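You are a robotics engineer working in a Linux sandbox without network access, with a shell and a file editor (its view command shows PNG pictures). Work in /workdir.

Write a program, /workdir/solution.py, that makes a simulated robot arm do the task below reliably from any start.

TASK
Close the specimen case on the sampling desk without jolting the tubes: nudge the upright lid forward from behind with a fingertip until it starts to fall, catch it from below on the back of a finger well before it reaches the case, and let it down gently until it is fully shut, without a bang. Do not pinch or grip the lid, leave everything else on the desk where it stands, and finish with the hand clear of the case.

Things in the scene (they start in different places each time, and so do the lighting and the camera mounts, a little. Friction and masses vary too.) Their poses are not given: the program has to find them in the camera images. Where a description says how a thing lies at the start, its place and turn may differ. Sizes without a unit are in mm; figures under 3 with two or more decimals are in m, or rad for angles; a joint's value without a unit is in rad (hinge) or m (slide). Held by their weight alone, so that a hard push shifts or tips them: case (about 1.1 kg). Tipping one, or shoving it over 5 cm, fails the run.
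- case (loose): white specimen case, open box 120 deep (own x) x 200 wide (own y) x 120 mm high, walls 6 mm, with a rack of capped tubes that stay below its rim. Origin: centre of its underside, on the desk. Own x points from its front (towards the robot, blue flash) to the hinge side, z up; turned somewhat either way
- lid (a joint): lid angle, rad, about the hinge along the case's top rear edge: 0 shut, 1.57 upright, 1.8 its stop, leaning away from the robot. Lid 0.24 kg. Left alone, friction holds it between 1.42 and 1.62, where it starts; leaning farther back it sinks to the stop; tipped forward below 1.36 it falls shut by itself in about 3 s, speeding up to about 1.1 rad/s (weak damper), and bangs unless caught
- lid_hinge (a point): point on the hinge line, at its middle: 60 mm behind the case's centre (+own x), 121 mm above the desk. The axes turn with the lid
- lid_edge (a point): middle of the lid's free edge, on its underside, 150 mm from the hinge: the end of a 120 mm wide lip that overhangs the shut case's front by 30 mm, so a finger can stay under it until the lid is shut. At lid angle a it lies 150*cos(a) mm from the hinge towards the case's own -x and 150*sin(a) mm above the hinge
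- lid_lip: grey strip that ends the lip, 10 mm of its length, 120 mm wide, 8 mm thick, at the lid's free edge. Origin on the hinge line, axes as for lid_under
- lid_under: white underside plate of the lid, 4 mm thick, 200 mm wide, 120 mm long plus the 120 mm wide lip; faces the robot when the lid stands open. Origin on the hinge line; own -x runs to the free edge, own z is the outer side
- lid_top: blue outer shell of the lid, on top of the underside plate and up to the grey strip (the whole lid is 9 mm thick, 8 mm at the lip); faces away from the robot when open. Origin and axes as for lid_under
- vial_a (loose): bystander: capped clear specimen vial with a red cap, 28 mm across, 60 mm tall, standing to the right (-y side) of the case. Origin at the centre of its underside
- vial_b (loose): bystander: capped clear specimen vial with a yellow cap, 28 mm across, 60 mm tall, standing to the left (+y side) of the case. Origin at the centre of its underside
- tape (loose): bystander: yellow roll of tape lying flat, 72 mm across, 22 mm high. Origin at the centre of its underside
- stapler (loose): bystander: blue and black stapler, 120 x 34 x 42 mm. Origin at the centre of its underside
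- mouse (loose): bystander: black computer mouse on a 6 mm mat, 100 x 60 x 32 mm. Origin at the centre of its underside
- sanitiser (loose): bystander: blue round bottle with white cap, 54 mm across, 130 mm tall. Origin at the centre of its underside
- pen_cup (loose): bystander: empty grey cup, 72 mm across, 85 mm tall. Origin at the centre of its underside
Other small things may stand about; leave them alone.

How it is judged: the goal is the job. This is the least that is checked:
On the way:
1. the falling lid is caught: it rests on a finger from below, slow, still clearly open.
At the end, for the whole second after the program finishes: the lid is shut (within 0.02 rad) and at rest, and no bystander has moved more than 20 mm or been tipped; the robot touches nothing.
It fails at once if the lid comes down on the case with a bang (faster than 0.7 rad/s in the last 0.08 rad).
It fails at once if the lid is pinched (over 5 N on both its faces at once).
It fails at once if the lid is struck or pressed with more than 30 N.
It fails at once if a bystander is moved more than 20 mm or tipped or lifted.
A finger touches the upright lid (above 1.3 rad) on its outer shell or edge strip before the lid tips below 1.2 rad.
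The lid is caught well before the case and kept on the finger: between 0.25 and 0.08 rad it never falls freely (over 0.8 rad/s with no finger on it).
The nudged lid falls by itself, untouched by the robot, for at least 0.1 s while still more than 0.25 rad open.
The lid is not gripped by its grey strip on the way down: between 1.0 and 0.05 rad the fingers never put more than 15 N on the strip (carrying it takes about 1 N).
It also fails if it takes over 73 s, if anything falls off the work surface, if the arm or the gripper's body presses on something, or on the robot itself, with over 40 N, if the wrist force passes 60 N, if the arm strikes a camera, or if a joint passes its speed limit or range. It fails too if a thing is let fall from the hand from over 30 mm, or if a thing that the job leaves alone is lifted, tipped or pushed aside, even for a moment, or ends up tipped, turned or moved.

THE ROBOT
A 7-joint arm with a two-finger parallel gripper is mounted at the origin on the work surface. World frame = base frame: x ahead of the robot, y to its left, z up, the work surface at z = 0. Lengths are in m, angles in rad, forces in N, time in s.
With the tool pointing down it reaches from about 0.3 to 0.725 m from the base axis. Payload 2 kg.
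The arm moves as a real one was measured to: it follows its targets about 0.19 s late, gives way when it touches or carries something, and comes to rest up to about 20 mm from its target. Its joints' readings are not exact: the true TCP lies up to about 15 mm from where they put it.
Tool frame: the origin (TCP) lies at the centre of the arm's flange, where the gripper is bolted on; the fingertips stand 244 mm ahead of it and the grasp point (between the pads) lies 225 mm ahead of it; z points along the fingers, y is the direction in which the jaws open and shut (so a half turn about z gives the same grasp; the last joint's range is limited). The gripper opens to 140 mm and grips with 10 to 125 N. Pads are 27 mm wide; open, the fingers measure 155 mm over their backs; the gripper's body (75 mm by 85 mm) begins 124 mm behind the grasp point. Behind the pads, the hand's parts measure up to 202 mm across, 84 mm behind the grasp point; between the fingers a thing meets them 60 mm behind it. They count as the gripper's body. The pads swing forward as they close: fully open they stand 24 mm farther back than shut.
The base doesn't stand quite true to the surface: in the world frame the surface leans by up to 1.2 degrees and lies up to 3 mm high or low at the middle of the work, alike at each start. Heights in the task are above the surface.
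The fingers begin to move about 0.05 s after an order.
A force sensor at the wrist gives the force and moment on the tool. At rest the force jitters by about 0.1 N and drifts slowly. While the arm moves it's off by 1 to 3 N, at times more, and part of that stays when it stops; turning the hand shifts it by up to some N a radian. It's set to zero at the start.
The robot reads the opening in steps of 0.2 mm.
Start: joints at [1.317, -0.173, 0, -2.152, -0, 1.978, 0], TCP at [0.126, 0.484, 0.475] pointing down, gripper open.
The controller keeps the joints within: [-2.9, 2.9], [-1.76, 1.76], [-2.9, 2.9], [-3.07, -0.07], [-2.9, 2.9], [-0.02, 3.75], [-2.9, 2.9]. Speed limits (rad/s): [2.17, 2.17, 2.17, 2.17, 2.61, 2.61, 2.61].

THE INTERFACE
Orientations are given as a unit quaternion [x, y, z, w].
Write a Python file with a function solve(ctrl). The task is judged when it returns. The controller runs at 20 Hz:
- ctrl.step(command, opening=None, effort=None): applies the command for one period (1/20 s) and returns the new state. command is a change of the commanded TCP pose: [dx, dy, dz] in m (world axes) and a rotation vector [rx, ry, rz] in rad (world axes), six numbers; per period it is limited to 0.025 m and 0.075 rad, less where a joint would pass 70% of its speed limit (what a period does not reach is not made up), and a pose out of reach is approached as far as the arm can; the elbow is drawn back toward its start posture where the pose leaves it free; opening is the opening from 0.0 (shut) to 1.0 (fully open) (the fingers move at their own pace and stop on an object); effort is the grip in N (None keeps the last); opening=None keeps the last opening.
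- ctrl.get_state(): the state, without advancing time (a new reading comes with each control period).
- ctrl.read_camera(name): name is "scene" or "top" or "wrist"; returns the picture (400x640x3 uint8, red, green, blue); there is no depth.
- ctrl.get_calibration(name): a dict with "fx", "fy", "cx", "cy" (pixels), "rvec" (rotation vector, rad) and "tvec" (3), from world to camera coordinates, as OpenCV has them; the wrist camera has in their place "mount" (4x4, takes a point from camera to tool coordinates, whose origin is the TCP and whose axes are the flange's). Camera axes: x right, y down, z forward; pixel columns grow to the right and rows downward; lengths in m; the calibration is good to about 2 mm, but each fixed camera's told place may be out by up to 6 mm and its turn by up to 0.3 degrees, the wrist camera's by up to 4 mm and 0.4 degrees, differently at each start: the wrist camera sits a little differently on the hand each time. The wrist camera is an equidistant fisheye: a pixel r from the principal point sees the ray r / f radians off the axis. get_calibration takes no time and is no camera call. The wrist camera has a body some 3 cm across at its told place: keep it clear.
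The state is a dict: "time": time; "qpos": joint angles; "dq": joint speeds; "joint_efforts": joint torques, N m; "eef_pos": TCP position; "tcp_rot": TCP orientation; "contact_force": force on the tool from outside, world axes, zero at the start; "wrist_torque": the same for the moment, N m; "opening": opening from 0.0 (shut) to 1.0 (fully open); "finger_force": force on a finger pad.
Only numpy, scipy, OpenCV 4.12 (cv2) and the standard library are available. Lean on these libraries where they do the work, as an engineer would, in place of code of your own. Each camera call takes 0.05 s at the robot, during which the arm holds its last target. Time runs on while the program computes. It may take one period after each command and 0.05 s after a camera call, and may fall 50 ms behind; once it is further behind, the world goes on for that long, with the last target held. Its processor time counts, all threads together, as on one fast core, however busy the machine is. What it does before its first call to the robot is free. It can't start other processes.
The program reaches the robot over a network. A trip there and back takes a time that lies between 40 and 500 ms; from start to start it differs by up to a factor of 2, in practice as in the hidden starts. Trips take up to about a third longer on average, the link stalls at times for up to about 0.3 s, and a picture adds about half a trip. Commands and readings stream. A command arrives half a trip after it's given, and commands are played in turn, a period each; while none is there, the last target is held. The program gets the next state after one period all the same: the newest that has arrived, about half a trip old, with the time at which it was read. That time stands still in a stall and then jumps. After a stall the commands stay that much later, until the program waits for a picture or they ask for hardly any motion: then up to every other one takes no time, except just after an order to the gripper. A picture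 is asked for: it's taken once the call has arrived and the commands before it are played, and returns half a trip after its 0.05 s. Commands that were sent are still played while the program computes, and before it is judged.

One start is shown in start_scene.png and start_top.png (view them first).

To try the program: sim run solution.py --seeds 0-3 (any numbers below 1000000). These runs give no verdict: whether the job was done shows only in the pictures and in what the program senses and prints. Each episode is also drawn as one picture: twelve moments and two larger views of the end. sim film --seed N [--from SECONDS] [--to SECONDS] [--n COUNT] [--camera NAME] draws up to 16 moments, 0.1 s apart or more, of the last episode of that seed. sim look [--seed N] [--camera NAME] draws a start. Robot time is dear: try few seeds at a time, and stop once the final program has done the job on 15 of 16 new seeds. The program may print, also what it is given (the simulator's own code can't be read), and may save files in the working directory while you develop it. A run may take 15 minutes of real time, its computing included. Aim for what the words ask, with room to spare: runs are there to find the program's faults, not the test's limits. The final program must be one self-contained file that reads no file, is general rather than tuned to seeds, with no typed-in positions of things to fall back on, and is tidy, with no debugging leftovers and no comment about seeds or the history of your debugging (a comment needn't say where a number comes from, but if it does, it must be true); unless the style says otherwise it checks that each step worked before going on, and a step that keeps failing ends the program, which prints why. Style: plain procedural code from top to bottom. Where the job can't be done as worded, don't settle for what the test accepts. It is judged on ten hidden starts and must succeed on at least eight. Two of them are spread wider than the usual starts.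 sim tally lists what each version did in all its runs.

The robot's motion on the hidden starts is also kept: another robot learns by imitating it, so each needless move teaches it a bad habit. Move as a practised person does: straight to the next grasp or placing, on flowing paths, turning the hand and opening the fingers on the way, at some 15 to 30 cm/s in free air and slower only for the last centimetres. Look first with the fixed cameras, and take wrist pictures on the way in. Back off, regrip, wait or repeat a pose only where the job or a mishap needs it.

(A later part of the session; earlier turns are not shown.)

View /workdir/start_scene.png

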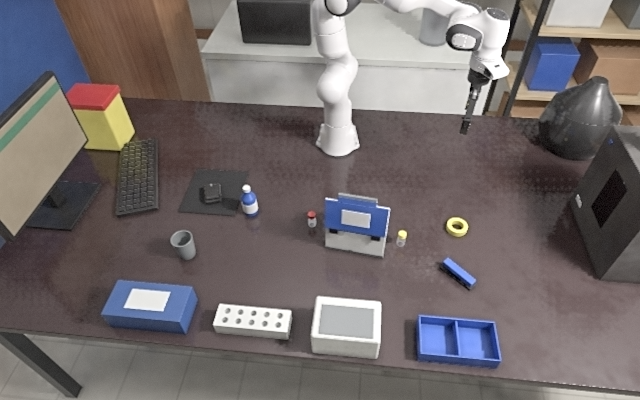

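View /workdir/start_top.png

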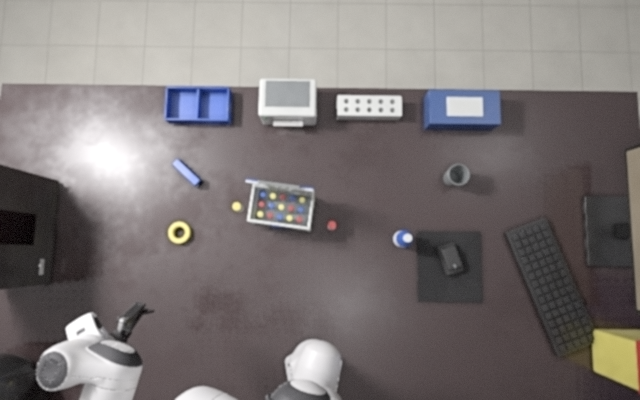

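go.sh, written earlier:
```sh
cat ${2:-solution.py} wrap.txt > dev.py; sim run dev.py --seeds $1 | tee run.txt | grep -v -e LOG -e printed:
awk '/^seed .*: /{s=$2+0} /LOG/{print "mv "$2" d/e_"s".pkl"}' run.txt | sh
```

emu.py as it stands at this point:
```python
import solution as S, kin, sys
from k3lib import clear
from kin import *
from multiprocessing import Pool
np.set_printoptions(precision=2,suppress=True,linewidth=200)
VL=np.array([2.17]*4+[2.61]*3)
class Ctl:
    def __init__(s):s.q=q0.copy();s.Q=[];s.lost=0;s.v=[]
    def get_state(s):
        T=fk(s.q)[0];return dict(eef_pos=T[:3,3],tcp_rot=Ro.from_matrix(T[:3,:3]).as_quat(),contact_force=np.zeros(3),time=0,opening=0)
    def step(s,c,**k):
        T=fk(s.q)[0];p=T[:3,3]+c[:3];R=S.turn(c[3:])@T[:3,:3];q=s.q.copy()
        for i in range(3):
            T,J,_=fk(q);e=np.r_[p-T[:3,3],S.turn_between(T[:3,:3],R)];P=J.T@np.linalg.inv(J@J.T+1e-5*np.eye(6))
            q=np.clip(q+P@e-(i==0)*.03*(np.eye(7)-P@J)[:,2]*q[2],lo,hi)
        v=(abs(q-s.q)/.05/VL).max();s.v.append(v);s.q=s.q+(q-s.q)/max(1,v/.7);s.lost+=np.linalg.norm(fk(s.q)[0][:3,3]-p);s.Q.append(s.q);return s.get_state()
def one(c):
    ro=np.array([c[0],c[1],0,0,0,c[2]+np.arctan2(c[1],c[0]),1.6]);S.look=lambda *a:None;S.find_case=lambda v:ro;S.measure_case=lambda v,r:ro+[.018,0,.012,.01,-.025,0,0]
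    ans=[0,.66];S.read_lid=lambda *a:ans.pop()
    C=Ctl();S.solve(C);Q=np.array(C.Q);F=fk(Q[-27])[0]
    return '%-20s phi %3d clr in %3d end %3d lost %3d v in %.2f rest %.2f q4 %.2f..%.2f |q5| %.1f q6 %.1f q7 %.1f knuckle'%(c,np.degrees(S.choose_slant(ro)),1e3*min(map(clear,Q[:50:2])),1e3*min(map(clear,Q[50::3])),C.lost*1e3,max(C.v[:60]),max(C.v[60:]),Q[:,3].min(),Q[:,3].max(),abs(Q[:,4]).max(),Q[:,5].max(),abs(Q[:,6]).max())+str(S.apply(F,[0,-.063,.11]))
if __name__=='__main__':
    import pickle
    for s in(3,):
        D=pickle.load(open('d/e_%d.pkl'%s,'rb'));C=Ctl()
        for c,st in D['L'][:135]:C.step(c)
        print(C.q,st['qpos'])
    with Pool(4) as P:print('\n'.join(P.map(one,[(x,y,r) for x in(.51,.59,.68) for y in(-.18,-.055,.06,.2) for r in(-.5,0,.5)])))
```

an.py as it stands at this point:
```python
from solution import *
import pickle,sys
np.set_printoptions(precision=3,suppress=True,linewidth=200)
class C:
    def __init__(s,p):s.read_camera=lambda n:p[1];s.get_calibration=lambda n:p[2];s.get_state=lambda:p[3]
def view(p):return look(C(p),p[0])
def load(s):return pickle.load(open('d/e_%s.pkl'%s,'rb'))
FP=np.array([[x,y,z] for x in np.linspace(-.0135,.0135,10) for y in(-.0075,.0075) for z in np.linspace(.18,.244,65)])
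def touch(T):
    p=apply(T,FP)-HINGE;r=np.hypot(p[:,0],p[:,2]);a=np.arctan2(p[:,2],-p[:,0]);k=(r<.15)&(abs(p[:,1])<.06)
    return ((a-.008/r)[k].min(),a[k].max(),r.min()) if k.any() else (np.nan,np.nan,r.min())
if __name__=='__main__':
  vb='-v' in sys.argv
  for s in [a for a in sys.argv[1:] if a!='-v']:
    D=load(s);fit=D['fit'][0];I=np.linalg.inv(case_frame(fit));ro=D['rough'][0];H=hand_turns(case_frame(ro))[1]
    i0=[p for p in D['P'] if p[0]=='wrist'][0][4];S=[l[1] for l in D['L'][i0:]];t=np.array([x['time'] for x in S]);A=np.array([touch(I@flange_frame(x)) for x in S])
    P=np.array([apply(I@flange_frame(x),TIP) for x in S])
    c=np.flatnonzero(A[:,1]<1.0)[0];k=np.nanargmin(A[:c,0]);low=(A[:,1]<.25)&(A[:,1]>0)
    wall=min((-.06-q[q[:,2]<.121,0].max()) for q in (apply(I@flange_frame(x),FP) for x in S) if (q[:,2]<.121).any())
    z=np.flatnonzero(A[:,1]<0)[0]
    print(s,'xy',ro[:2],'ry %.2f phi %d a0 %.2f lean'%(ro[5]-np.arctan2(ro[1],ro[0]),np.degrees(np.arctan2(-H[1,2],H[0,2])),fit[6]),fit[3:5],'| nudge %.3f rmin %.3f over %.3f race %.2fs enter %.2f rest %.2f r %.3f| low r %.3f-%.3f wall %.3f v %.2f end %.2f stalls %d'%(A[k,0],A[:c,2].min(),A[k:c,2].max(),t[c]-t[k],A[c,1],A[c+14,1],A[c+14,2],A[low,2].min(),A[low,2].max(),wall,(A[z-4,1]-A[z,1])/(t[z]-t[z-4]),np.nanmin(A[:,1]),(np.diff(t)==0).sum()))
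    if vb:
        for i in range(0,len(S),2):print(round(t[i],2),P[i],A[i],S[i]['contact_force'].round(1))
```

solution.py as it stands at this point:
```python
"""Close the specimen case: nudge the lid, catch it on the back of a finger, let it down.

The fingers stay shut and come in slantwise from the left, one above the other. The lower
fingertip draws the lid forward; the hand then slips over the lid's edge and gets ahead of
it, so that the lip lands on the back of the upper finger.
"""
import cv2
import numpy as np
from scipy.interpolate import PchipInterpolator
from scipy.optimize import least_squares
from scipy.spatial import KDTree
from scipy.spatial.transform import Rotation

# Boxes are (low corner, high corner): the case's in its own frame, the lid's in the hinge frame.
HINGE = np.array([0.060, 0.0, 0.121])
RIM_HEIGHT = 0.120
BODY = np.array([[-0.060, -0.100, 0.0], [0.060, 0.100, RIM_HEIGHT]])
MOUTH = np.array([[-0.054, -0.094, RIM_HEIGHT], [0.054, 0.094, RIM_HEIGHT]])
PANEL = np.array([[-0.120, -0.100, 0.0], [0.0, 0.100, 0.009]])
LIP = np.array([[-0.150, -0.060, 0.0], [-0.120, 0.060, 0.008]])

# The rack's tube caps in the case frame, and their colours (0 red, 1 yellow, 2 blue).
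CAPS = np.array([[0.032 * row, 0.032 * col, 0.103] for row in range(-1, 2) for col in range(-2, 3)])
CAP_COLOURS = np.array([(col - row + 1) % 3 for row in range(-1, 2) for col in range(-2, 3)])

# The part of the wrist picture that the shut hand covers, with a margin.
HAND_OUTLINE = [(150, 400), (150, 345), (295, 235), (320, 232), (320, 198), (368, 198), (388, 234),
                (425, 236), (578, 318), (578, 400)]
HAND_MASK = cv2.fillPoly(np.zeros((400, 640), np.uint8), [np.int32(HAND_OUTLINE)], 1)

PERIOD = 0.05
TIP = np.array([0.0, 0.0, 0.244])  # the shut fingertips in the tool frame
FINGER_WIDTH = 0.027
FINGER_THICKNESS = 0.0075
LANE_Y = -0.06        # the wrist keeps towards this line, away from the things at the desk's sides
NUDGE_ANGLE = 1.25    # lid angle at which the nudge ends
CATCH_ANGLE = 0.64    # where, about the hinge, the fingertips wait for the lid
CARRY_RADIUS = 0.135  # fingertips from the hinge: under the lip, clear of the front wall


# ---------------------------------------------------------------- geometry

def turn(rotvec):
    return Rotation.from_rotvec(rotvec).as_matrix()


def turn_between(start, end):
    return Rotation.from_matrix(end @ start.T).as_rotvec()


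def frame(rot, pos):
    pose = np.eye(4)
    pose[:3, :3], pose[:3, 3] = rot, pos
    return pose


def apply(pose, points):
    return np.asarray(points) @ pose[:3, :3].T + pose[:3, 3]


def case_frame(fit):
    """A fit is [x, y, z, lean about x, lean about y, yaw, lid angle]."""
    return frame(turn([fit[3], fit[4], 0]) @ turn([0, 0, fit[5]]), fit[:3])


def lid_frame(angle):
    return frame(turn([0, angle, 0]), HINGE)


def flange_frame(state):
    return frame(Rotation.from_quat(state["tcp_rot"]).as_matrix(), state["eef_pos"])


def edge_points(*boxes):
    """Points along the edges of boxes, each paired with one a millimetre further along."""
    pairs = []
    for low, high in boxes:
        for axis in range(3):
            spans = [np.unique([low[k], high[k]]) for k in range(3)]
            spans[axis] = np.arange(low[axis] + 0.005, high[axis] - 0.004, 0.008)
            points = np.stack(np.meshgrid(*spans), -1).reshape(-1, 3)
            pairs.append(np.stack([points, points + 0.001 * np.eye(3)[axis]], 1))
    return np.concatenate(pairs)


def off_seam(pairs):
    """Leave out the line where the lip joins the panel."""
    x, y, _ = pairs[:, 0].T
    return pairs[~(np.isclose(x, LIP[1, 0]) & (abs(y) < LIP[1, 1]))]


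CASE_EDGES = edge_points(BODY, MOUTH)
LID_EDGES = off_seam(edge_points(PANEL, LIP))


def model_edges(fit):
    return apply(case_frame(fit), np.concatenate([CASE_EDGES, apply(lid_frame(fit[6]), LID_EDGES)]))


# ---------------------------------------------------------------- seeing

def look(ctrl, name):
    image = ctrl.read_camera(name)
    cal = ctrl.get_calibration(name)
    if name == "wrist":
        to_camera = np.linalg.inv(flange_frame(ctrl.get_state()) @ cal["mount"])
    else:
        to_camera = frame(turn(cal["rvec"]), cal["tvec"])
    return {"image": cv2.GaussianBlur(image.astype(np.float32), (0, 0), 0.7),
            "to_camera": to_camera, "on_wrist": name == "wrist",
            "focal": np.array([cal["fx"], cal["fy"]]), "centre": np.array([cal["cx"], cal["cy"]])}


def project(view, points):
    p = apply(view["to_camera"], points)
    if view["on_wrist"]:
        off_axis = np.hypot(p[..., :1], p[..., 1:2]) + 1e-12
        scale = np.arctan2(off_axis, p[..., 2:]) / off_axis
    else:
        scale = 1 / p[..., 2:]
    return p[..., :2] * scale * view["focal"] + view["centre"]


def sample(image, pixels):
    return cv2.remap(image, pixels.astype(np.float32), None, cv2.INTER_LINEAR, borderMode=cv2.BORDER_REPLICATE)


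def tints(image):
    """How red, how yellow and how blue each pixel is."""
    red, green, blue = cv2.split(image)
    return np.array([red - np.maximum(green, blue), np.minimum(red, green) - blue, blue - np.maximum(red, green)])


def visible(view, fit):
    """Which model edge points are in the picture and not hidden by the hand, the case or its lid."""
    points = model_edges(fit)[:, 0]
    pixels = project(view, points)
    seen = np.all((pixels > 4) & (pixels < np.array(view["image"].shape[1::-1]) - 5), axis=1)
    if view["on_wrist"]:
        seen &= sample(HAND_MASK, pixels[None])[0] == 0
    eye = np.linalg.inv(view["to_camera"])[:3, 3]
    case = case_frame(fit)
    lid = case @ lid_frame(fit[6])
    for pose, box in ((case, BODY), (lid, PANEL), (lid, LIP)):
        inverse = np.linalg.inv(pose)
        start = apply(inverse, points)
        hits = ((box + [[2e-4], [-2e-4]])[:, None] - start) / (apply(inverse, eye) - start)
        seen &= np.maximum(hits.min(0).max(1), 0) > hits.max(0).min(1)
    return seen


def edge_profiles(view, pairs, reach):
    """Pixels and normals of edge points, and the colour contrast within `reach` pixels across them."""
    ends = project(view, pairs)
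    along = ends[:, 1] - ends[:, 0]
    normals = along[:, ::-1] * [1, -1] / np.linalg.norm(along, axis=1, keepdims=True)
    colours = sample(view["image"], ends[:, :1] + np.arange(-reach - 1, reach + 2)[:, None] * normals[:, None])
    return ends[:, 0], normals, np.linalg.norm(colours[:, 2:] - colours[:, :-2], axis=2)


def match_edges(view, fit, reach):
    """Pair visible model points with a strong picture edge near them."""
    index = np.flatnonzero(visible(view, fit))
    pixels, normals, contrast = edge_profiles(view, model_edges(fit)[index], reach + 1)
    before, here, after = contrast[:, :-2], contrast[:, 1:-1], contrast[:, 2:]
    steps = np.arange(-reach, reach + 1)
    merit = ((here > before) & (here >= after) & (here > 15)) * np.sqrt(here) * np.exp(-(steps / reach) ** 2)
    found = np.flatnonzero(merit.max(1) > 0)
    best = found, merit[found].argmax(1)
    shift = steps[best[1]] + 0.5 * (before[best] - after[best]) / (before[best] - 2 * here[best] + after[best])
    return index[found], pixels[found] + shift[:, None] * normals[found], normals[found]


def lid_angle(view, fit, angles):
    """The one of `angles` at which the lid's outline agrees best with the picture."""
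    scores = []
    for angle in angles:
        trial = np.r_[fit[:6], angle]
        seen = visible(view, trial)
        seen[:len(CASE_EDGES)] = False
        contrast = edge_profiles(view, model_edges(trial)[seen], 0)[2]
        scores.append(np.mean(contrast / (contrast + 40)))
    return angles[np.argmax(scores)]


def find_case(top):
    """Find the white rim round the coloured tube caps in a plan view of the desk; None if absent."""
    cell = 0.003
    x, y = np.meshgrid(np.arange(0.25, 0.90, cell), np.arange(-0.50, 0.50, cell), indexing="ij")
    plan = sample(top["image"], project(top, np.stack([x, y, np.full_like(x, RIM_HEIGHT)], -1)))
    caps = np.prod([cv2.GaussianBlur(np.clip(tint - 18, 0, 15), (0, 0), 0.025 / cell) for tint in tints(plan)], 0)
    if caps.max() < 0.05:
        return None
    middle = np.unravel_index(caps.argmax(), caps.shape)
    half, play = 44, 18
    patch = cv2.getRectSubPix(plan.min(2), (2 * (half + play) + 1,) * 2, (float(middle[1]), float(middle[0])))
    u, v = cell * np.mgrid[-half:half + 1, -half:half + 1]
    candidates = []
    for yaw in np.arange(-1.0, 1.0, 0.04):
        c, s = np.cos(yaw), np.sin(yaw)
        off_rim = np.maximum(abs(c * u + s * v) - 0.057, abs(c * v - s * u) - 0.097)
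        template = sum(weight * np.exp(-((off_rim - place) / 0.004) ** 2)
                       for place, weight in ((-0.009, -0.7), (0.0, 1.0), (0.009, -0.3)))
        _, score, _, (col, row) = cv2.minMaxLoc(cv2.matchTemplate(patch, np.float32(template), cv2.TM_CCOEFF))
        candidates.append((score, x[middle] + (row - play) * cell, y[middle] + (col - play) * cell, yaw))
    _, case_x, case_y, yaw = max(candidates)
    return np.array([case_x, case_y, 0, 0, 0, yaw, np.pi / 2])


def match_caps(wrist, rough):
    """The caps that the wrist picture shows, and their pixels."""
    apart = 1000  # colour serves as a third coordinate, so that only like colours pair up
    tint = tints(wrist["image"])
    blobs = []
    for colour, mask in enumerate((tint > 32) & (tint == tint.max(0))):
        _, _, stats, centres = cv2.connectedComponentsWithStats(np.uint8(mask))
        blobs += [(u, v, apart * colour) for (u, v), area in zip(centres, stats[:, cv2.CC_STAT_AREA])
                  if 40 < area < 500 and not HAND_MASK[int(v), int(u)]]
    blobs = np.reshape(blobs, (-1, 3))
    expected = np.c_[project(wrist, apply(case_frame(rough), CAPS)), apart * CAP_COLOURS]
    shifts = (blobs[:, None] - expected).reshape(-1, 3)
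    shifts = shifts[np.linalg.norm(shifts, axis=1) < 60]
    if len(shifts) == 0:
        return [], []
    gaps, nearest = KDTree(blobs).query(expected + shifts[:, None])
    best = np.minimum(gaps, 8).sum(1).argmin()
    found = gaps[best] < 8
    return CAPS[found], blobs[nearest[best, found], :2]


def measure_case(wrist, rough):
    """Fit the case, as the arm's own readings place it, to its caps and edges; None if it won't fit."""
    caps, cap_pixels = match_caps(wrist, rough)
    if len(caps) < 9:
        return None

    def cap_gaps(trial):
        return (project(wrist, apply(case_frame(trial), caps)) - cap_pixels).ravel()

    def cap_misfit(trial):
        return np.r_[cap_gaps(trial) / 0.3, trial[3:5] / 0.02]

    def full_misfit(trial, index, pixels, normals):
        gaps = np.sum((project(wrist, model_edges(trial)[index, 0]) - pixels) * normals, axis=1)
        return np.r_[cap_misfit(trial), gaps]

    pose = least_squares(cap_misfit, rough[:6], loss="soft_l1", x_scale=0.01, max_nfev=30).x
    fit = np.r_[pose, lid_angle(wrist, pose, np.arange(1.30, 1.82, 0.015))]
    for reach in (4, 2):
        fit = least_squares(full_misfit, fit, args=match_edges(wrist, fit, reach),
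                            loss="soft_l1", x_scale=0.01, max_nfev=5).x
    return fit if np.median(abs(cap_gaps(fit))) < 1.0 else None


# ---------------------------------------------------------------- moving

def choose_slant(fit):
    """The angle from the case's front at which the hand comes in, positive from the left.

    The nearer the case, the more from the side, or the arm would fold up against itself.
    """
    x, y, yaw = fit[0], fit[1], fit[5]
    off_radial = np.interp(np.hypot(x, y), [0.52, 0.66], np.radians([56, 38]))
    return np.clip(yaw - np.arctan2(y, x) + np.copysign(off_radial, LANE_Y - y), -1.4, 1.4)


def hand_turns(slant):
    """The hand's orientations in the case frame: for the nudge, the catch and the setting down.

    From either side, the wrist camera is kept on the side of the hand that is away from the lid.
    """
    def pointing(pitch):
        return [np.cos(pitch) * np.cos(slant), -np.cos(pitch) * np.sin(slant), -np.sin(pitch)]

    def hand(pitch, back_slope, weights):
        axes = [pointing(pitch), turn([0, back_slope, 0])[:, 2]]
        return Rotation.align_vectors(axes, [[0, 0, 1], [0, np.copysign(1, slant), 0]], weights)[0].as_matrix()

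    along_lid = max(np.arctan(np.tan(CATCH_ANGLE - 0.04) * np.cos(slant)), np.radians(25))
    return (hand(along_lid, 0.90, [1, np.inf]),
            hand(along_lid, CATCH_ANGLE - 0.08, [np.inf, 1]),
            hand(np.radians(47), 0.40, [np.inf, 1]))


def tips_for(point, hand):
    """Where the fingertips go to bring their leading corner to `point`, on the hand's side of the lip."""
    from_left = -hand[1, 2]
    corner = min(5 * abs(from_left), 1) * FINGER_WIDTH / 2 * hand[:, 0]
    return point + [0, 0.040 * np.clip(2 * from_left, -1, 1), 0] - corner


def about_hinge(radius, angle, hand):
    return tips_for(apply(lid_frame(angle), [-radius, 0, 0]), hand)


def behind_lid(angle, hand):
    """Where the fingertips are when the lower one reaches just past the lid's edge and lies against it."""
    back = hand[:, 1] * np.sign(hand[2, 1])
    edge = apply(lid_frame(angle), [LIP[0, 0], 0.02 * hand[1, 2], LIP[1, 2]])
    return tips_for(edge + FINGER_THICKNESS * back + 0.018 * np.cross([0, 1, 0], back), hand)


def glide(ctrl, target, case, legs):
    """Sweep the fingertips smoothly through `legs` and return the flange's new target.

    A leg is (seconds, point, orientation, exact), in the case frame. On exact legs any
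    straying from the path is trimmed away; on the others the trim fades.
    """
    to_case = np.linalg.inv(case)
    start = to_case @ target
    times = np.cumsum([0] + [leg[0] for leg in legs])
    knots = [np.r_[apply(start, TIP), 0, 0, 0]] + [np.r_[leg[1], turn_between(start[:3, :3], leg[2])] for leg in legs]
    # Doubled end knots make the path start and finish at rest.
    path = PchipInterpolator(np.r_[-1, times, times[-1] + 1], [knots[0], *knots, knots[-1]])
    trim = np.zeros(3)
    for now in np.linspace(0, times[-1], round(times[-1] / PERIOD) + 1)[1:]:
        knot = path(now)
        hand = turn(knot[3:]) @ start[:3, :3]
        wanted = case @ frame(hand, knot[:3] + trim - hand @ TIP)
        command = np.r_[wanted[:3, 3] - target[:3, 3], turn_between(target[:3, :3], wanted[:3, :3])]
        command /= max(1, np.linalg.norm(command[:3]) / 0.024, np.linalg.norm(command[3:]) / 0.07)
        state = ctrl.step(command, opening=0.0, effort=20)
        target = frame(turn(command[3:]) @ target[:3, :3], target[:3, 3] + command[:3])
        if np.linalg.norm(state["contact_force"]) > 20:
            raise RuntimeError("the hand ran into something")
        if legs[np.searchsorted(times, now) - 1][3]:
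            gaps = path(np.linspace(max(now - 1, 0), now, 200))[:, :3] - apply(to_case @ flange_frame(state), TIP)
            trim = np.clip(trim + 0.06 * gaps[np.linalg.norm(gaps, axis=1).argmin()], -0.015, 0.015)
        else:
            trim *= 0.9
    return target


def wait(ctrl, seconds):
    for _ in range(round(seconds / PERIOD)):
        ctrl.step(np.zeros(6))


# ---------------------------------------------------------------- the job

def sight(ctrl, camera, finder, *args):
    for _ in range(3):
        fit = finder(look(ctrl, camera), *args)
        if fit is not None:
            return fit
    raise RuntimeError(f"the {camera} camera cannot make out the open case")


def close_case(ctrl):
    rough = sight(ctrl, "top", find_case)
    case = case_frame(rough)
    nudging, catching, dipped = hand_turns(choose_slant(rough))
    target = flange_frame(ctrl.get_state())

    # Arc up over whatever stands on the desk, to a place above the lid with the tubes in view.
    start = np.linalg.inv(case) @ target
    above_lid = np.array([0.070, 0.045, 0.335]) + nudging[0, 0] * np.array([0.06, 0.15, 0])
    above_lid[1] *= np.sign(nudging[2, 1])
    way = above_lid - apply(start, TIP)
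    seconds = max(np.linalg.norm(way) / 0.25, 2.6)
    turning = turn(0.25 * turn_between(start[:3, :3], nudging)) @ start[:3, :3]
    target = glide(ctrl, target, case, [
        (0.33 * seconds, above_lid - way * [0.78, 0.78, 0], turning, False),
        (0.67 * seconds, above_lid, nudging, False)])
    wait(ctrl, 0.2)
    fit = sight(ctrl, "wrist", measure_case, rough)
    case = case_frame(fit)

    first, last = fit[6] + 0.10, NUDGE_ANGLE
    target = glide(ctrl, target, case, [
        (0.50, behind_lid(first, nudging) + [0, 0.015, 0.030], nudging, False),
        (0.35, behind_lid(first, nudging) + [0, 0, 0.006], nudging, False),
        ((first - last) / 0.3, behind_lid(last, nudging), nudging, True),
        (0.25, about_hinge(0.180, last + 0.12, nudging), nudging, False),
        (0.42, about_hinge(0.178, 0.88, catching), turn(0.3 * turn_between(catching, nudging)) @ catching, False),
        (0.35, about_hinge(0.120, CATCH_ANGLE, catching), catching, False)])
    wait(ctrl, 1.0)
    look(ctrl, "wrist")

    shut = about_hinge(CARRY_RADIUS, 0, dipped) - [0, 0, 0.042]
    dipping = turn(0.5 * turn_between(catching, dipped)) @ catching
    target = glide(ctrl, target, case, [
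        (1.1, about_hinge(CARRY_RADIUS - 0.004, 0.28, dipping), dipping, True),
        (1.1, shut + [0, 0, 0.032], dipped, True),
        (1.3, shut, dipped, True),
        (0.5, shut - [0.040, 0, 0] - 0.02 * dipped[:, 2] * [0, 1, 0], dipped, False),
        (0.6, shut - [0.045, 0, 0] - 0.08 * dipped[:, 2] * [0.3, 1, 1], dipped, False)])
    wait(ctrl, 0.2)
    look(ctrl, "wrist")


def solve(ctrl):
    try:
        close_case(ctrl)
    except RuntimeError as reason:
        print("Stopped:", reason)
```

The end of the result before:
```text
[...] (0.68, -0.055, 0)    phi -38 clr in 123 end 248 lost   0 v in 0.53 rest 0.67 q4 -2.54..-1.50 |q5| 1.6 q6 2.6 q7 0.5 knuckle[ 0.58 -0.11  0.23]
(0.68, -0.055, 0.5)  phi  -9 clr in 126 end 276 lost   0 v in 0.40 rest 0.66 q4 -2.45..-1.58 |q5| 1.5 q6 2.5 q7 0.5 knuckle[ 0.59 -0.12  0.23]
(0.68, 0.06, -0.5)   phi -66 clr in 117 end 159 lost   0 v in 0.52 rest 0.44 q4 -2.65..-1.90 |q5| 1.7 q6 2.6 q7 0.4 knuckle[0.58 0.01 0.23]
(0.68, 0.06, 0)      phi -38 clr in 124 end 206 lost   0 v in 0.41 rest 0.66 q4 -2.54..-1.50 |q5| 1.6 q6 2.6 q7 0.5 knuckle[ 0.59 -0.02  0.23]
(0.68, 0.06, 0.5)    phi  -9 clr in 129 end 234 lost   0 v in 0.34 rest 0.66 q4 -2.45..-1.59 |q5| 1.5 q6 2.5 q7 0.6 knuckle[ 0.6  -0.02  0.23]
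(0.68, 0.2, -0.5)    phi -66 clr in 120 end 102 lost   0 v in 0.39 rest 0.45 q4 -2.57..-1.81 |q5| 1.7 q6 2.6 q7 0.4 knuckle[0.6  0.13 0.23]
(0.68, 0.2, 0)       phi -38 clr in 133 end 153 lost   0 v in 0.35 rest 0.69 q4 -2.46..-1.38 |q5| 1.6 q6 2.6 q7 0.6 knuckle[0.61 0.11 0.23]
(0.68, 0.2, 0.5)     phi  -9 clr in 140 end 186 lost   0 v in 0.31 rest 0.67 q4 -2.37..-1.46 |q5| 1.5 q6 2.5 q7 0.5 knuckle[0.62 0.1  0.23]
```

```bash
cd /workdir; python3 - <<'E'
s=open('solution.py').read()
a=s.index("    start = np.linalg.inv(case) @ target\n    above");b=s.index("    wait(ctrl, 0.2)\n    fit =")
s=s[:a]+'''    target = glide(ctrl, target, case, swing_legs(target, case, above_lid(nudging), nudging))
'''+s[b:]
s=s.replace('def glide(','''def above_lid(hand):
    """A place just clear of the upright lid from which the wrist camera sees the tubes."""
    from_left = -hand[1, 2]
    return np.array([0.070 + 0.035 * abs(from_left), 0.135 * from_left, 0.335])


def swing_legs(target, case, point, hand):
    """Legs that rise over whatever stands on the desk while the wrist swings round the base to `point`."""
    ends = [target, case @ frame(hand, point - hand @ TIP)]
    wrists = np.array([apply(end, WRIST) for end in ends])
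    tips = np.array([apply(end, TIP) for end in ends])
    radii, bearings = np.hypot(wrists[:, 0], wrists[:, 1]), np.arctan2(wrists[:, 1], wrists[:, 0])
    first, last = (turn([0, 0, -bearing]) @ end[:3, :3] for bearing, end in zip(bearings, ends))
    seconds = 0.4 + max(np.linalg.norm(tips[1] - tips[0]), np.linalg.norm(wrists[1] - wrists[0])) / 0.27
    shares = (1 - np.cos(np.linspace(0, np.pi, 11)[1:])) / 2
    legs = []
    for share in shares:
        swung = turn([0, 0, np.interp(share, [0, 1], bearings)])
        rot = swung @ part_turned(first, last, share)
        tip = swung[:, 0] * np.interp(share, [0, 1], radii) + rot @ (TIP - WRIST)
        tip[2] = np.interp(1 - (1 - share) ** 6, [0, 1], tips[:, 2])
        legs.append((seconds / len(shares), apply(np.linalg.inv(case), tip), case[:3, :3].T @ rot, False))
    return legs


def glide(''')
s=s.replace("FINGER_WIDTH = ","WRIST = np.array([0.0, 0.0, -0.107])  # where the last link pivots, in the tool frame\nFINGER_WIDTH = ",1)
s=s.replace('def frame(','''def part_turned(start, end, share):
    return turn(share * turn_between(start, end)) @ start


def frame(''',1)
s=s.replace("turn(0.3 * turn_between(catching, nudging)) @ catching","part_turned(nudging, catching, 0.7)").replace("turn(0.5 * turn_between(catching, dipped)) @ catching","part_turned(catching, dipped, 0.5)")
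open('solution.py','w').write(s)
E
sed -i 's/for y in(-.18,-.055,.06,.2)/for y in(-.18,-.065,-.055,.06,.2)/' emu.py; OMP_NUM_THREADS=1 python3 emu.py | cut -c1-125; sed -i 's/hand_turns(case_frame(ro))/hand_turns(choose_slant(ro))/' an.py
```

```text
[ 0.42 -0.   -0.11 -2.45 -1.43  2.01  0.35] [ 0.46  0.   -0.14 -2.45 -1.4   2.    0.33]
(0.51, -0.18, -0.5)  phi  24 clr in 131 end  50 lost   0 v in 0.17 rest 0.52 q4 -2.62..-1.85 |q5| 1.2 q6 2.3 q7 0.6 knuckle[0
(0.51, -0.18, 0)     phi  53 clr in 129 end  56 lost   0 v in 0.18 rest 0.50 q4 -2.74..-1.80 |q5| 1.3 q6 2.3 q7 0.4 knuckle[ 
(0.51, -0.18, 0.5)   phi  80 clr in 119 end  68 lost   0 v in 0.25 rest 0.39 q4 -2.89..-1.95 |q5| 1.5 q6 2.4 q7 0.3 knuckle[ 
(0.51, -0.065, -0.5) phi  27 clr in 133 end   0 lost   0 v in 0.16 rest 0.51 q4 -2.65..-1.87 |q5| 1.1 q6 2.3 q7 0.6 knuckle[0
(0.51, -0.065, 0)    phi  56 clr in 131 end   1 lost   0 v in 0.20 rest 0.46 q4 -2.77..-1.82 |q5| 1.2 q6 2.3 q7 0.4 knuckle[0
(0.51, -0.065, 0.5)  phi  80 clr in 107 end  24 lost   0 v in 0.29 rest 0.41 q4 -2.97..-1.97 |q5| 1.5 q6 2.4 q7 0.3 knuckle[0
(0.51, -0.055, -0.5) phi -80 clr in 115 end 178 lost   0 v in 0.26 rest 0.43 q4 -2.96..-1.97 |q5| 1.4 q6 2.3 q7 0.4 knuckle[ 
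(0.51, -0.055, 0)    phi -56 clr in 126 end 246 lost   0 v in 0.28 rest 0.46 q4 -2.77..-1.82 |q5| 1.2 q6 2.2 q7 0.4 knuckle[ 
(0.51, -0.055, 0.5)  phi -27 clr in 134 end 266 lost   0 v in 0.23 rest 0.49 q4 -2.64..-1.87 |q5| 1.1 q6 2.2 q7 0.6 knuckle[ 
(0.51, 0.06, -0.5)   phi -80 clr in 118 end 124 lost   0 v in 0.24 rest 0.42 q4 -2.96..-1.98 |q5| 1.4 q6 2.3 q7 0.4 knuckle[ 
(0.51, 0.06, 0)      phi -56 clr in 131 end 189 lost   0 v in 0.26 rest 0.46 q4 -2.76..-1.82 |q5| 1.2 q6 2.2 q7 0.4 knuckle[ 
(0.51, 0.06, 0.5)    phi -27 clr in 139 end 221 lost   0 v in 0.22 rest 0.49 q4 -2.63..-1.87 |q5| 1.1 q6 2.2 q7 0.6 knuckle[ 
(0.51, 0.2, -0.5)    phi -80 clr in 123 end  59 lost   0 v in 0.23 rest 0.39 q4 -2.87..-1.95 |q5| 1.5 q6 2.4 q7 0.3 knuckle[0
(0.51, 0.2, 0)       phi -52 clr in 142 end 120 lost   0 v in 0.24 rest 0.51 q4 -2.72..-1.78 |q5| 1.3 q6 2.3 q7 0.4 knuckle[0
(0.51, 0.2, 0.5)     phi -23 clr in 152 end 143 lost   0 v in 0.20 rest 0.51 q4 -2.60..-1.86 |q5| 1.2 q6 2.3 q7 0.6 knuckle[0
(0.59, -0.18, -0.5)  phi  14 clr in 137 end  69 lost   0 v in 0.18 rest 0.60 q4 -2.56..-1.84 |q5| 1.4 q6 2.5 q7 0.6 knuckle[ 
(0.59, -0.18, 0)     phi  43 clr in 137 end  73 lost   0 v in 0.16 rest 0.61 q4 -2.66..-1.72 |q5| 1.5 q6 2.5 q7 0.5 knuckle[ 
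(0.59, -0.18, 0.5)   phi  72 clr in 125 end  87 lost   0 v in 0.24 rest 0.37 q4 -2.79..-1.93 |q5| 1.5 q6 2.5 q7 0.4 knuckle[ 
(0.59, -0.065, -0.5) phi  17 clr in 140 end  35 lost   0 v in 0.16 rest 0.57 q4 -2.59..-1.86 |q5| 1.3 q6 2.4 q7 0.6 knuckle[0
(0.59, -0.065, 0)    phi  46 clr in 140 end  37 lost   0 v in 0.18 rest 0.59 q4 -2.69..-1.74 |q5| 1.4 q6 2.4 q7 0.5 knuckle[0
(0.59, -0.065, 0.5)  phi  75 clr in 127 end  57 lost   0 v in 0.27 rest 0.38 q4 -2.82..-1.94 |q5| 1.5 q6 2.5 q7 0.3 knuckle[0
(0.59, -0.055, -0.5) phi -75 clr in 123 end 183 lost   0 v in 0.25 rest 0.38 q4 -2.81..-1.94 |q5| 1.5 q6 2.5 q7 0.4 knuckle[ 
(0.59, -0.055, 0)    phi -46 clr in 137 end 241 lost   0 v in 0.28 rest 0.59 q4 -2.68..-1.72 |q5| 1.4 q6 2.4 q7 0.4 knuckle[ 
(0.59, -0.055, 0.5)  phi -18 clr in 145 end 271 lost   0 v in 0.23 rest 0.55 q4 -2.58..-1.86 |q5| 1.3 q6 2.4 q7 0.6 knuckle[ 
(0.59, 0.06, -0.5)   phi -75 clr in 126 end 131 lost   0 v in 0.24 rest 0.38 q4 -2.81..-1.94 |q5| 1.5 q6 2.5 q7 0.4 knuckle[0
(0.59, 0.06, 0)      phi -46 clr in 143 end 189 lost   0 v in 0.26 rest 0.59 q4 -2.68..-1.73 |q5| 1.4 q6 2.4 q7 0.4 knuckle[ 
(0.59, 0.06, 0.5)    phi -17 clr in 151 end 218 lost   0 v in 0.21 rest 0.55 q4 -2.58..-1.86 |q5| 1.3 q6 2.4 q7 0.6 knuckle[ 
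(0.59, 0.2, -0.5)    phi -71 clr in 135 end  70 lost   0 v in 0.25 rest 0.39 q4 -2.78..-1.93 |q5| 1.6 q6 2.5 q7 0.4 knuckle[0
(0.59, 0.2, 0)       phi -42 clr in 157 end 126 lost   0 v in 0.24 rest 0.62 q4 -2.65..-1.70 |q5| 1.5 q6 2.5 q7 0.4 knuckle[0
(0.59, 0.2, 0.5)     phi -14 clr in 167 end 154 lost   0 v in 0.20 rest 0.59 q4 -2.55..-1.84 |q5| 1.4 q6 2.5 q7 0.6 knuckle[0
(0.68, -0.18, -0.5)  phi   9 clr in 147 end 109 lost   0 v in 0.20 rest 0.72 q4 -2.39..-1.59 |q5| 1.5 q6 2.6 q7 0.6 knuckle[ 
(0.68, -0.18, 0)     phi  38 clr in 147 end 109 lost   0 v in 0.18 rest 0.67 q4 -2.48..-1.49 |q5| 1.6 q6 2.6 q7 0.7 knuckle[ 
(0.68, -0.18, 0.5)   phi  66 clr in 134 end 124 lost   0 v in 0.21 rest 0.45 q4 -2.59..-1.85 |q5| 1.7 q6 2.7 q7 0.5 knuckle[ 
(0.68, -0.065, -0.5) phi   9 clr in 150 end  63 lost   0 v in 0.18 rest 0.70 q4 -2.45..-1.68 |q5| 1.5 q6 2.6 q7 0.6 knuckle[0
(0.68, -0.065, 0)    phi  38 clr in 150 end  69 lost   0 v in 0.17 rest 0.65 q4 -2.54..-1.58 |q5| 1.6 q6 2.6 q7 0.6 knuckle[0
(0.68, -0.065, 0.5)  phi  66 clr in 137 end  80 lost   0 v in 0.24 rest 0.44 q4 -2.65..-1.89 |q5| 1.7 q6 2.6 q7 0.5 knuckle[0
(0.68, -0.055, -0.5) phi -66 clr in 137 end 205 lost   0 v in 0.26 rest 0.44 q4 -2.65..-1.89 |q5| 1.7 q6 2.6 q7 0.4 knuckle[ 
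(0.68, -0.055, 0)    phi -38 clr in 153 end 248 lost   0 v in 0.28 rest 0.66 q4 -2.54..-1.56 |q5| 1.6 q6 2.6 q7 0.5 knuckle[ 
(0.68, -0.055, 0.5)  phi  -9 clr in 160 end 276 lost   0 v in 0.23 rest 0.66 q4 -2.45..-1.71 |q5| 1.5 q6 2.5 q7 0.5 knuckle[ 
(0.68, 0.06, -0.5)   phi -66 clr in 141 end 159 lost   0 v in 0.25 rest 0.44 q4 -2.65..-1.89 |q5| 1.7 q6 2.6 q7 0.4 knuckle[0
(0.68, 0.06, 0)      phi -38 clr in 160 end 206 lost   0 v in 0.26 rest 0.66 q4 -2.54..-1.56 |q5| 1.6 q6 2.6 q7 0.5 knuckle[ 
(0.68, 0.06, 0.5)    phi  -9 clr in 168 end 234 lost   0 v in 0.22 rest 0.66 q4 -2.45..-1.71 |q5| 1.5 q6 2.5 q7 0.6 knuckle[ 
(0.68, 0.2, -0.5)    phi -66 clr in 153 end 102 lost   0 v in 0.26 rest 0.45 q4 -2.57..-1.81 |q5| 1.7 q6 2.6 q7 0.5 knuckle[0
(0.68, 0.2, 0)       phi -38 clr in 175 end 153 lost   0 v in 0.26 rest 0.68 q4 -2.46..-1.44 |q5| 1.6 q6 2.6 q7 0.6 knuckle[0
(0.68, 0.2, 0.5)     phi  -9 clr in 185 end 186 lost   0 v in 0.21 rest 0.68 q4 -2.37..-1.60 |q5| 1.5 q6 2.5 q7 0.5 knuckle[0
```

```bash
cd /workdir; bash go.sh 3,47,56; python3 an.py 3 56; python3 an.py 47 -v; sim tally | tail -2
cat > show.py <<'E'
from an import *
def draw(p,fit,w=150,k=1.6):
    v=view(p);pts=project(v,model_edges(fit)[visible(v,fit),0]);c=((pts.min(0)+pts.max(0))/2).round()
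    im=cv2.resize(cv2.getRectSubPix(p[1],(2*w+1,2*w+1),tuple(c)),None,fx=k,fy=k,interpolation=cv2.INTER_CUBIC)
    for q in (pts-c+w+.5)*k-.5: cv2.circle(im,tuple(q.round().astype(int)),1,(0,255,0),-1)
    return im[...,::-1]
if __name__=='__main__':
  rows=[]
  for s in sys.argv[1:]:
    D=load(s);fit=D['fit'][0];ims=[draw(D['P'][1],fit)]
    for p in D['P'][-2:]:
        a=lid_angle(view(p),fit,np.arange(-.1,1.8,.02));print(s,round(a,2));ims.append(draw(p,np.r_[fit[:6],a]))
    rows.append(np.hstack(ims))
  cv2.imwrite('o.png',np.vstack(rows))
E
python3 show.py 3 47 56
```

View /workdir/o.png

```text
seed 3: ran (14.46 s, 0.12 s of it while the program computed)
  peaks (forces smoothed over 0.04 s; joint_speed as a share of its limit): {'wrist_N': 3.62, 'joint_speed': 0.4}
seed 47: ran (15.42 s, 0.1 s of it while the program computed)
  peaks (forces smoothed over 0.04 s; joint_speed as a share of its limit): {'wrist_N': 3.07, 'joint_speed': 0.52}
seed 56: ran (14.61 s, 0.11 s of it while the program computed)
  peaks (forces smoothed over 0.04 s; joint_speed as a share of its limit): {'wrist_N': 2.92, 'joint_speed': 0.41}
seed 3 drawn, picture: /workdir/pics/film_12_3.png
seed 47 drawn, picture: /workdir/pics/film_12_47.png
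seed 56 drawn, picture: /workdir/pics/film_12_56.png
3 run
3 xy [ 0.616 -0.122] ry 0.40 phi 64 a0 1.46 lean [ 0.026 -0.026] | nudge 1.274 rmin 0.127 over 0.168 race 0.85s enter 0.68 rest 0.66 r 0.124| low r 0.130-0.143 wall 0.015 v 0.31 end -0.11 stalls 0
56 xy [ 0.526 -0.08 ] ry 0.03 phi 56 a0 1.53 lean [ 0.004 -0.028] | nudge 1.273 rmin 0.128 over 0.171 race 0.90s enter 0.75 rest 0.64 r 0.124| low r 0.129-0.139 wall 0.011 v 0.18 end -0.22 stalls 0
47 xy [0.607 0.103] ry -0.09 phi -48 a0 1.56 lean [0.012 0.02 ] | nudge 1.298 rmin 0.128 over 0.173 race 0.90s enter 0.80 rest 0.63 r 0.124| low r 0.129-0.139 wall 0.014 v 0.26 end -0.21 stalls 0
4.42 [ 0.082 -0.08   0.315] [  nan   nan 0.184] [-0.2  1.1  0.1]
4.53 [ 0.082 -0.079  0.315] [  nan   nan 0.184] [-0.3  1.3  0.2]
4.62 [ 0.082 -0.079  0.316] [  nan   nan 0.184] [-0.4  1.3  0.1]
4.72 [ 0.083 -0.078  0.316] [  nan   nan 0.184] [-0.9  0.4  0.2]
4.82 [ 0.087 -0.073  0.315] [  nan   nan 0.184] [-0.6 -0.9  1. ]
4.92 [ 0.092 -0.059  0.31 ] [ nan  nan 0.18] [-0.1 -0.1  0.9]
5.03 [ 0.097 -0.037  0.302] [  nan   nan 0.174] [0.1 0.8 0.6]
5.12 [ 0.099 -0.016  0.294] [  nan   nan 0.166] [ 0.6  2.8 -0.2]
5.22 [ 0.098 -0.003  0.287] [  nan   nan 0.159] [ 0.4  3.5 -0. ]
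5.32 [ 0.097 -0.002  0.28 ] [  nan   nan 0.151] [0.1 3.  0.3]
5.42 [ 0.094 -0.008  0.274] [1.713 1.807 0.145] [ 0.3  2.1 -0.3]
5.52 [ 0.092 -0.015  0.27 ] [1.67  1.799 0.14 ] [-0.2  0.8 -0.2]
5.62 [ 0.091 -0.02   0.267] [1.647 1.858 0.138] [ 0.2  0.9 -0.2]
5.72 [ 0.09  -0.021  0.266] [1.632 1.854 0.136] [ 0.2  1.  -0. ]
5.82 [ 0.089 -0.02   0.264] [1.619 1.851 0.135] [0.3 1.6 0.1]
5.92 [ 0.087 -0.02   0.262] [1.599 1.845 0.132] [ 0.1  1.2 -0.3]
6.02 [ 0.085 -0.02   0.26 ] [1.572 1.833 0.13 ] [ 0.1  1.5 -0.1]
6.12 [ 0.082 -0.019  0.259] [1.543 1.812 0.128] [1.  1.2 0.2]
6.22 [ 0.078 -0.019  0.26 ] [1.519 1.782 0.128] [0.4 1.1 0.1]
6.32 [ 0.072 -0.019  0.261] [1.488 1.745 0.129] [0.4 1.6 0. ]
6.42 [ 0.067 -0.019  0.262] [1.457 1.705 0.129] [0.4 1.3 0.1]
6.52 [ 0.061 -0.018  0.263] [1.423 1.663 0.13 ] [ 0.7  1.3 -0.3]
6.62 [ 0.055 -0.018  0.263] [1.389 1.619 0.13 ] [ 0.8  1.5 -0.3]
6.72 [ 0.049 -0.017  0.264] [1.356 1.576 0.132] [ 0.7  1.2 -0.1]
6.82 [ 0.043 -0.017  0.265] [1.325 1.534 0.133] [ 0.1  1.2 -0.1]
6.92 [ 0.038 -0.017  0.266] [1.298 1.498 0.135] [-0.2  1.4 -0.7]
7.02 [ 0.036 -0.02   0.272] [1.316 1.488 0.141] [ 0.2  2.3 -1.9]
7.12 [ 0.034 -0.026  0.286] [  nan   nan 0.155] [ 0.4  1.6 -0.3]
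7.22 [ 0.029 -0.032  0.299] [  nan   nan 0.169] [1.7 0.6 2.1]
7.32 [ 0.015 -0.035  0.3  ] [  nan   nan 0.173] [2.  0.4 1.7]
7.42 [-0.008 -0.034  0.292] [  nan   nan 0.173] [1.2 1.8 1.5]
7.52 [-0.031 -0.034  0.279] [  nan   nan 0.171] [ 0.   0.1 -0.2]
7.62 [-0.048 -0.034  0.263] [  nan   nan 0.168] [-1.7  1.4  0.4]
7.72 [-0.055 -0.032  0.246] [  nan   nan 0.159] [-0.9  1.7  0.6]
7.82 [-0.056 -0.03   0.227] [0.643 0.799 0.147] [-1.5  1.6 -0.9]
7.92 [-0.054 -0.029  0.208] [0.538 0.709 0.134] [-1.1  1.7 -2.1]
8.02 [-0.054 -0.029  0.195] [0.452 0.633 0.127] [ 0.2  1.  -1.5]
8.12 [-0.054 -0.028  0.19 ] [0.417 0.607 0.124] [-0.6  1.2 -1.1]
8.22 [-0.054 -0.029  0.191] [0.425 0.614 0.124] [-0.7  1.2  0.2]
8.32 [-0.052 -0.029  0.192] [0.44  0.627 0.124] [-0.2  1.6  0.1]
8.43 [-0.052 -0.03   0.193] [0.447 0.633 0.124] [-0.3  1.3 -0.2]
8.52 [-0.052 -0.03   0.193] [0.448 0.634 0.124] [-0.2  1.1 -0.1]
8.62 [-0.052 -0.03   0.193] [0.448 0.634 0.124] [-0.3  1.4 -0.3]
9.03 [-0.052 -0.029  0.193] [0.448 0.634 0.124] [-0.3  1.3 -0.4]
9.13 [-0.052 -0.029  0.193] [0.448 0.634 0.124] [-0.1  1.4 -0.3]
9.23 [-0.052 -0.029  0.193] [0.449 0.634 0.124] [-0.2  1.3 -0.4]
9.33 [-0.052 -0.029  0.193] [0.448 0.634 0.123] [-0.2  1.2 -0.5]
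9.43 [-0.051 -0.029  0.192] [0.442 0.631 0.123] [-0.   1.3 -0.5]
9.53 [-0.051 -0.03   0.19 ] [0.432 0.625 0.121] [-0.2  1.4 -0.1]
9.63 [-0.05  -0.03   0.188] [0.418 0.616 0.119] [-0.3  1.6 -0.1]
9.73 [-0.05  -0.031  0.185] [0.392 0.599 0.118] [0.  1.4 0. ]
9.83 [-0.051 -0.031  0.181] [0.361 0.578 0.117] [-0.1  1.5 -0.4]
9.93 [-0.053 -0.032  0.177] [0.326 0.554 0.116] [-0.1  0.6 -0.3]
10.03 [-0.056 -0.033  0.173] [0.285 0.524 0.117] [ 0.1  1.3 -0.4]
10.13 [-0.06  -0.033  0.169] [0.247 0.492 0.118] [-0.1  1.7 -0.2]
10.23 [-0.063 -0.033  0.165] [0.213 0.465 0.12 ] [-0.3  1.3 -0.5]
10.33 [-0.067 -0.033  0.162] [0.185 0.437 0.122] [-0.1  1.4 -0.5]
10.43 [-0.069 -0.032  0.159] [0.159 0.414 0.123] [-0.2  1.7  0.4]
10.53 [-0.072 -0.032  0.155] [0.131 0.393 0.124] [-0.7  1.2 -0.1]
10.63 [-0.074 -0.031  0.152] [0.101 0.366 0.125] [-0.6  0.9  0.3]
10.73 [-0.076 -0.031  0.147] [0.07  0.341 0.126] [0.  1.4 0.3]
10.83 [-0.077 -0.03   0.143] [0.039 0.317 0.127] [-0.2  1.4  0.7]
10.93 [-0.079 -0.029  0.139] [0.008 0.291 0.128] [-0.2  2.   0.2]
11.03 [-0.08  -0.029  0.134] [-0.022  0.265  0.129] [ 0.1  1.7 -0. ]
11.13 [-0.082 -0.028  0.131] [-0.047  0.243  0.129] [-0.3  1.7  0.1]
11.23 [-0.083 -0.028  0.128] [-0.069  0.223  0.13 ] [-0.3  1.4 -0.4]
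11.33 [-0.084 -0.027  0.125] [-0.086  0.202  0.131] [-0.3  1.3 -0.1]
11.43 [-0.085 -0.027  0.123] [-0.1    0.184  0.132] [-0.2  1.9 -0.3]
11.53 [-0.086 -0.027  0.121] [-0.114  0.164  0.133] [-0.2  1.6 -0.2]
11.63 [-0.087 -0.027  0.118] [-0.132  0.141  0.134] [-0.3  1.3 -0.2]
11.73 [-0.088 -0.027  0.114] [-0.154  0.114  0.135] [-0.2  1.1 -0.2]
11.83 [-0.089 -0.028  0.11 ] [-0.179  0.082  0.136] [-0.3  1.4  0.1]
11.93 [-0.09  -0.028  0.106] [-0.205  0.05   0.138] [-0.6  1.3 -0.5]
12.03 [-0.09  -0.027  0.103] [-0.179  0.025  0.139] [-0.8  1.7  0.3]
12.13 [-0.09  -0.027  0.099] [-0.203 -0.002  0.139] [-0.6  1.9 -0.5]
12.23 [-0.091 -0.027  0.096] [-0.225 -0.023  0.14 ] [-0.3  1.5 -0.1]
12.33 [-0.091 -0.027  0.093] [-0.245 -0.048  0.141] [-0.3  1.7  0.1]
12.43 [-0.091 -0.027  0.091] [-0.263 -0.07   0.141] [-0.6  1.2  0.1]
12.53 [-0.091 -0.027  0.089] [-0.276 -0.084  0.142] [-0.2  1.4  0.3]
12.63 [-0.091 -0.027  0.087] [-0.286 -0.087  0.142] [-0.5  1.5 -0.1]
12.73 [-0.09  -0.028  0.087] [-0.292 -0.076  0.141] [-0.3  1.7  0.1]
12.83 [-0.089 -0.028  0.086] [-0.296 -0.08   0.141] [-0.1  2.  -0.2]
12.93 [-0.09  -0.03   0.085] [-0.3   -0.1    0.142] [0.4 1.8 0.4]
13.03 [-0.095 -0.033  0.082] [-0.315 -0.206  0.147] [-0.   1.5  0.3]
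13.13 [-0.103 -0.036  0.077] [  nan   nan 0.156] [ 0.1  1.5 -0.9]
13.23 [-0.111 -0.04   0.074] [  nan   nan 0.165] [-0.5  1.2 -0.7]
13.33 [-0.116 -0.043  0.075] [ nan  nan 0.17] [-1.2  1.9 -0.8]
13.43 [-0.12  -0.049  0.08 ] [  nan   nan 0.172] [-0.5  1.7 -1.3]
13.53 [-0.123 -0.056  0.091] [  nan   nan 0.172] [-0.8  1.6 -0.7]
13.63 [-0.125 -0.064  0.105] [  nan   nan 0.173] [ 0.1  0.3 -0.1]
13.73 [-0.127 -0.071  0.12 ] [  nan   nan 0.174] [-0.8  1.4  0.6]
version 5, dev.py: 3 runs, on seeds 3,47,56; peak wrist force 4 N, highest fall 0 mm, largest shift of a thing to be left alone 0 mm
The program as it stands hasn't run.
3 0.68
3 0.06
47 0.12
47 1.24
56 0.64
56 0.0
```

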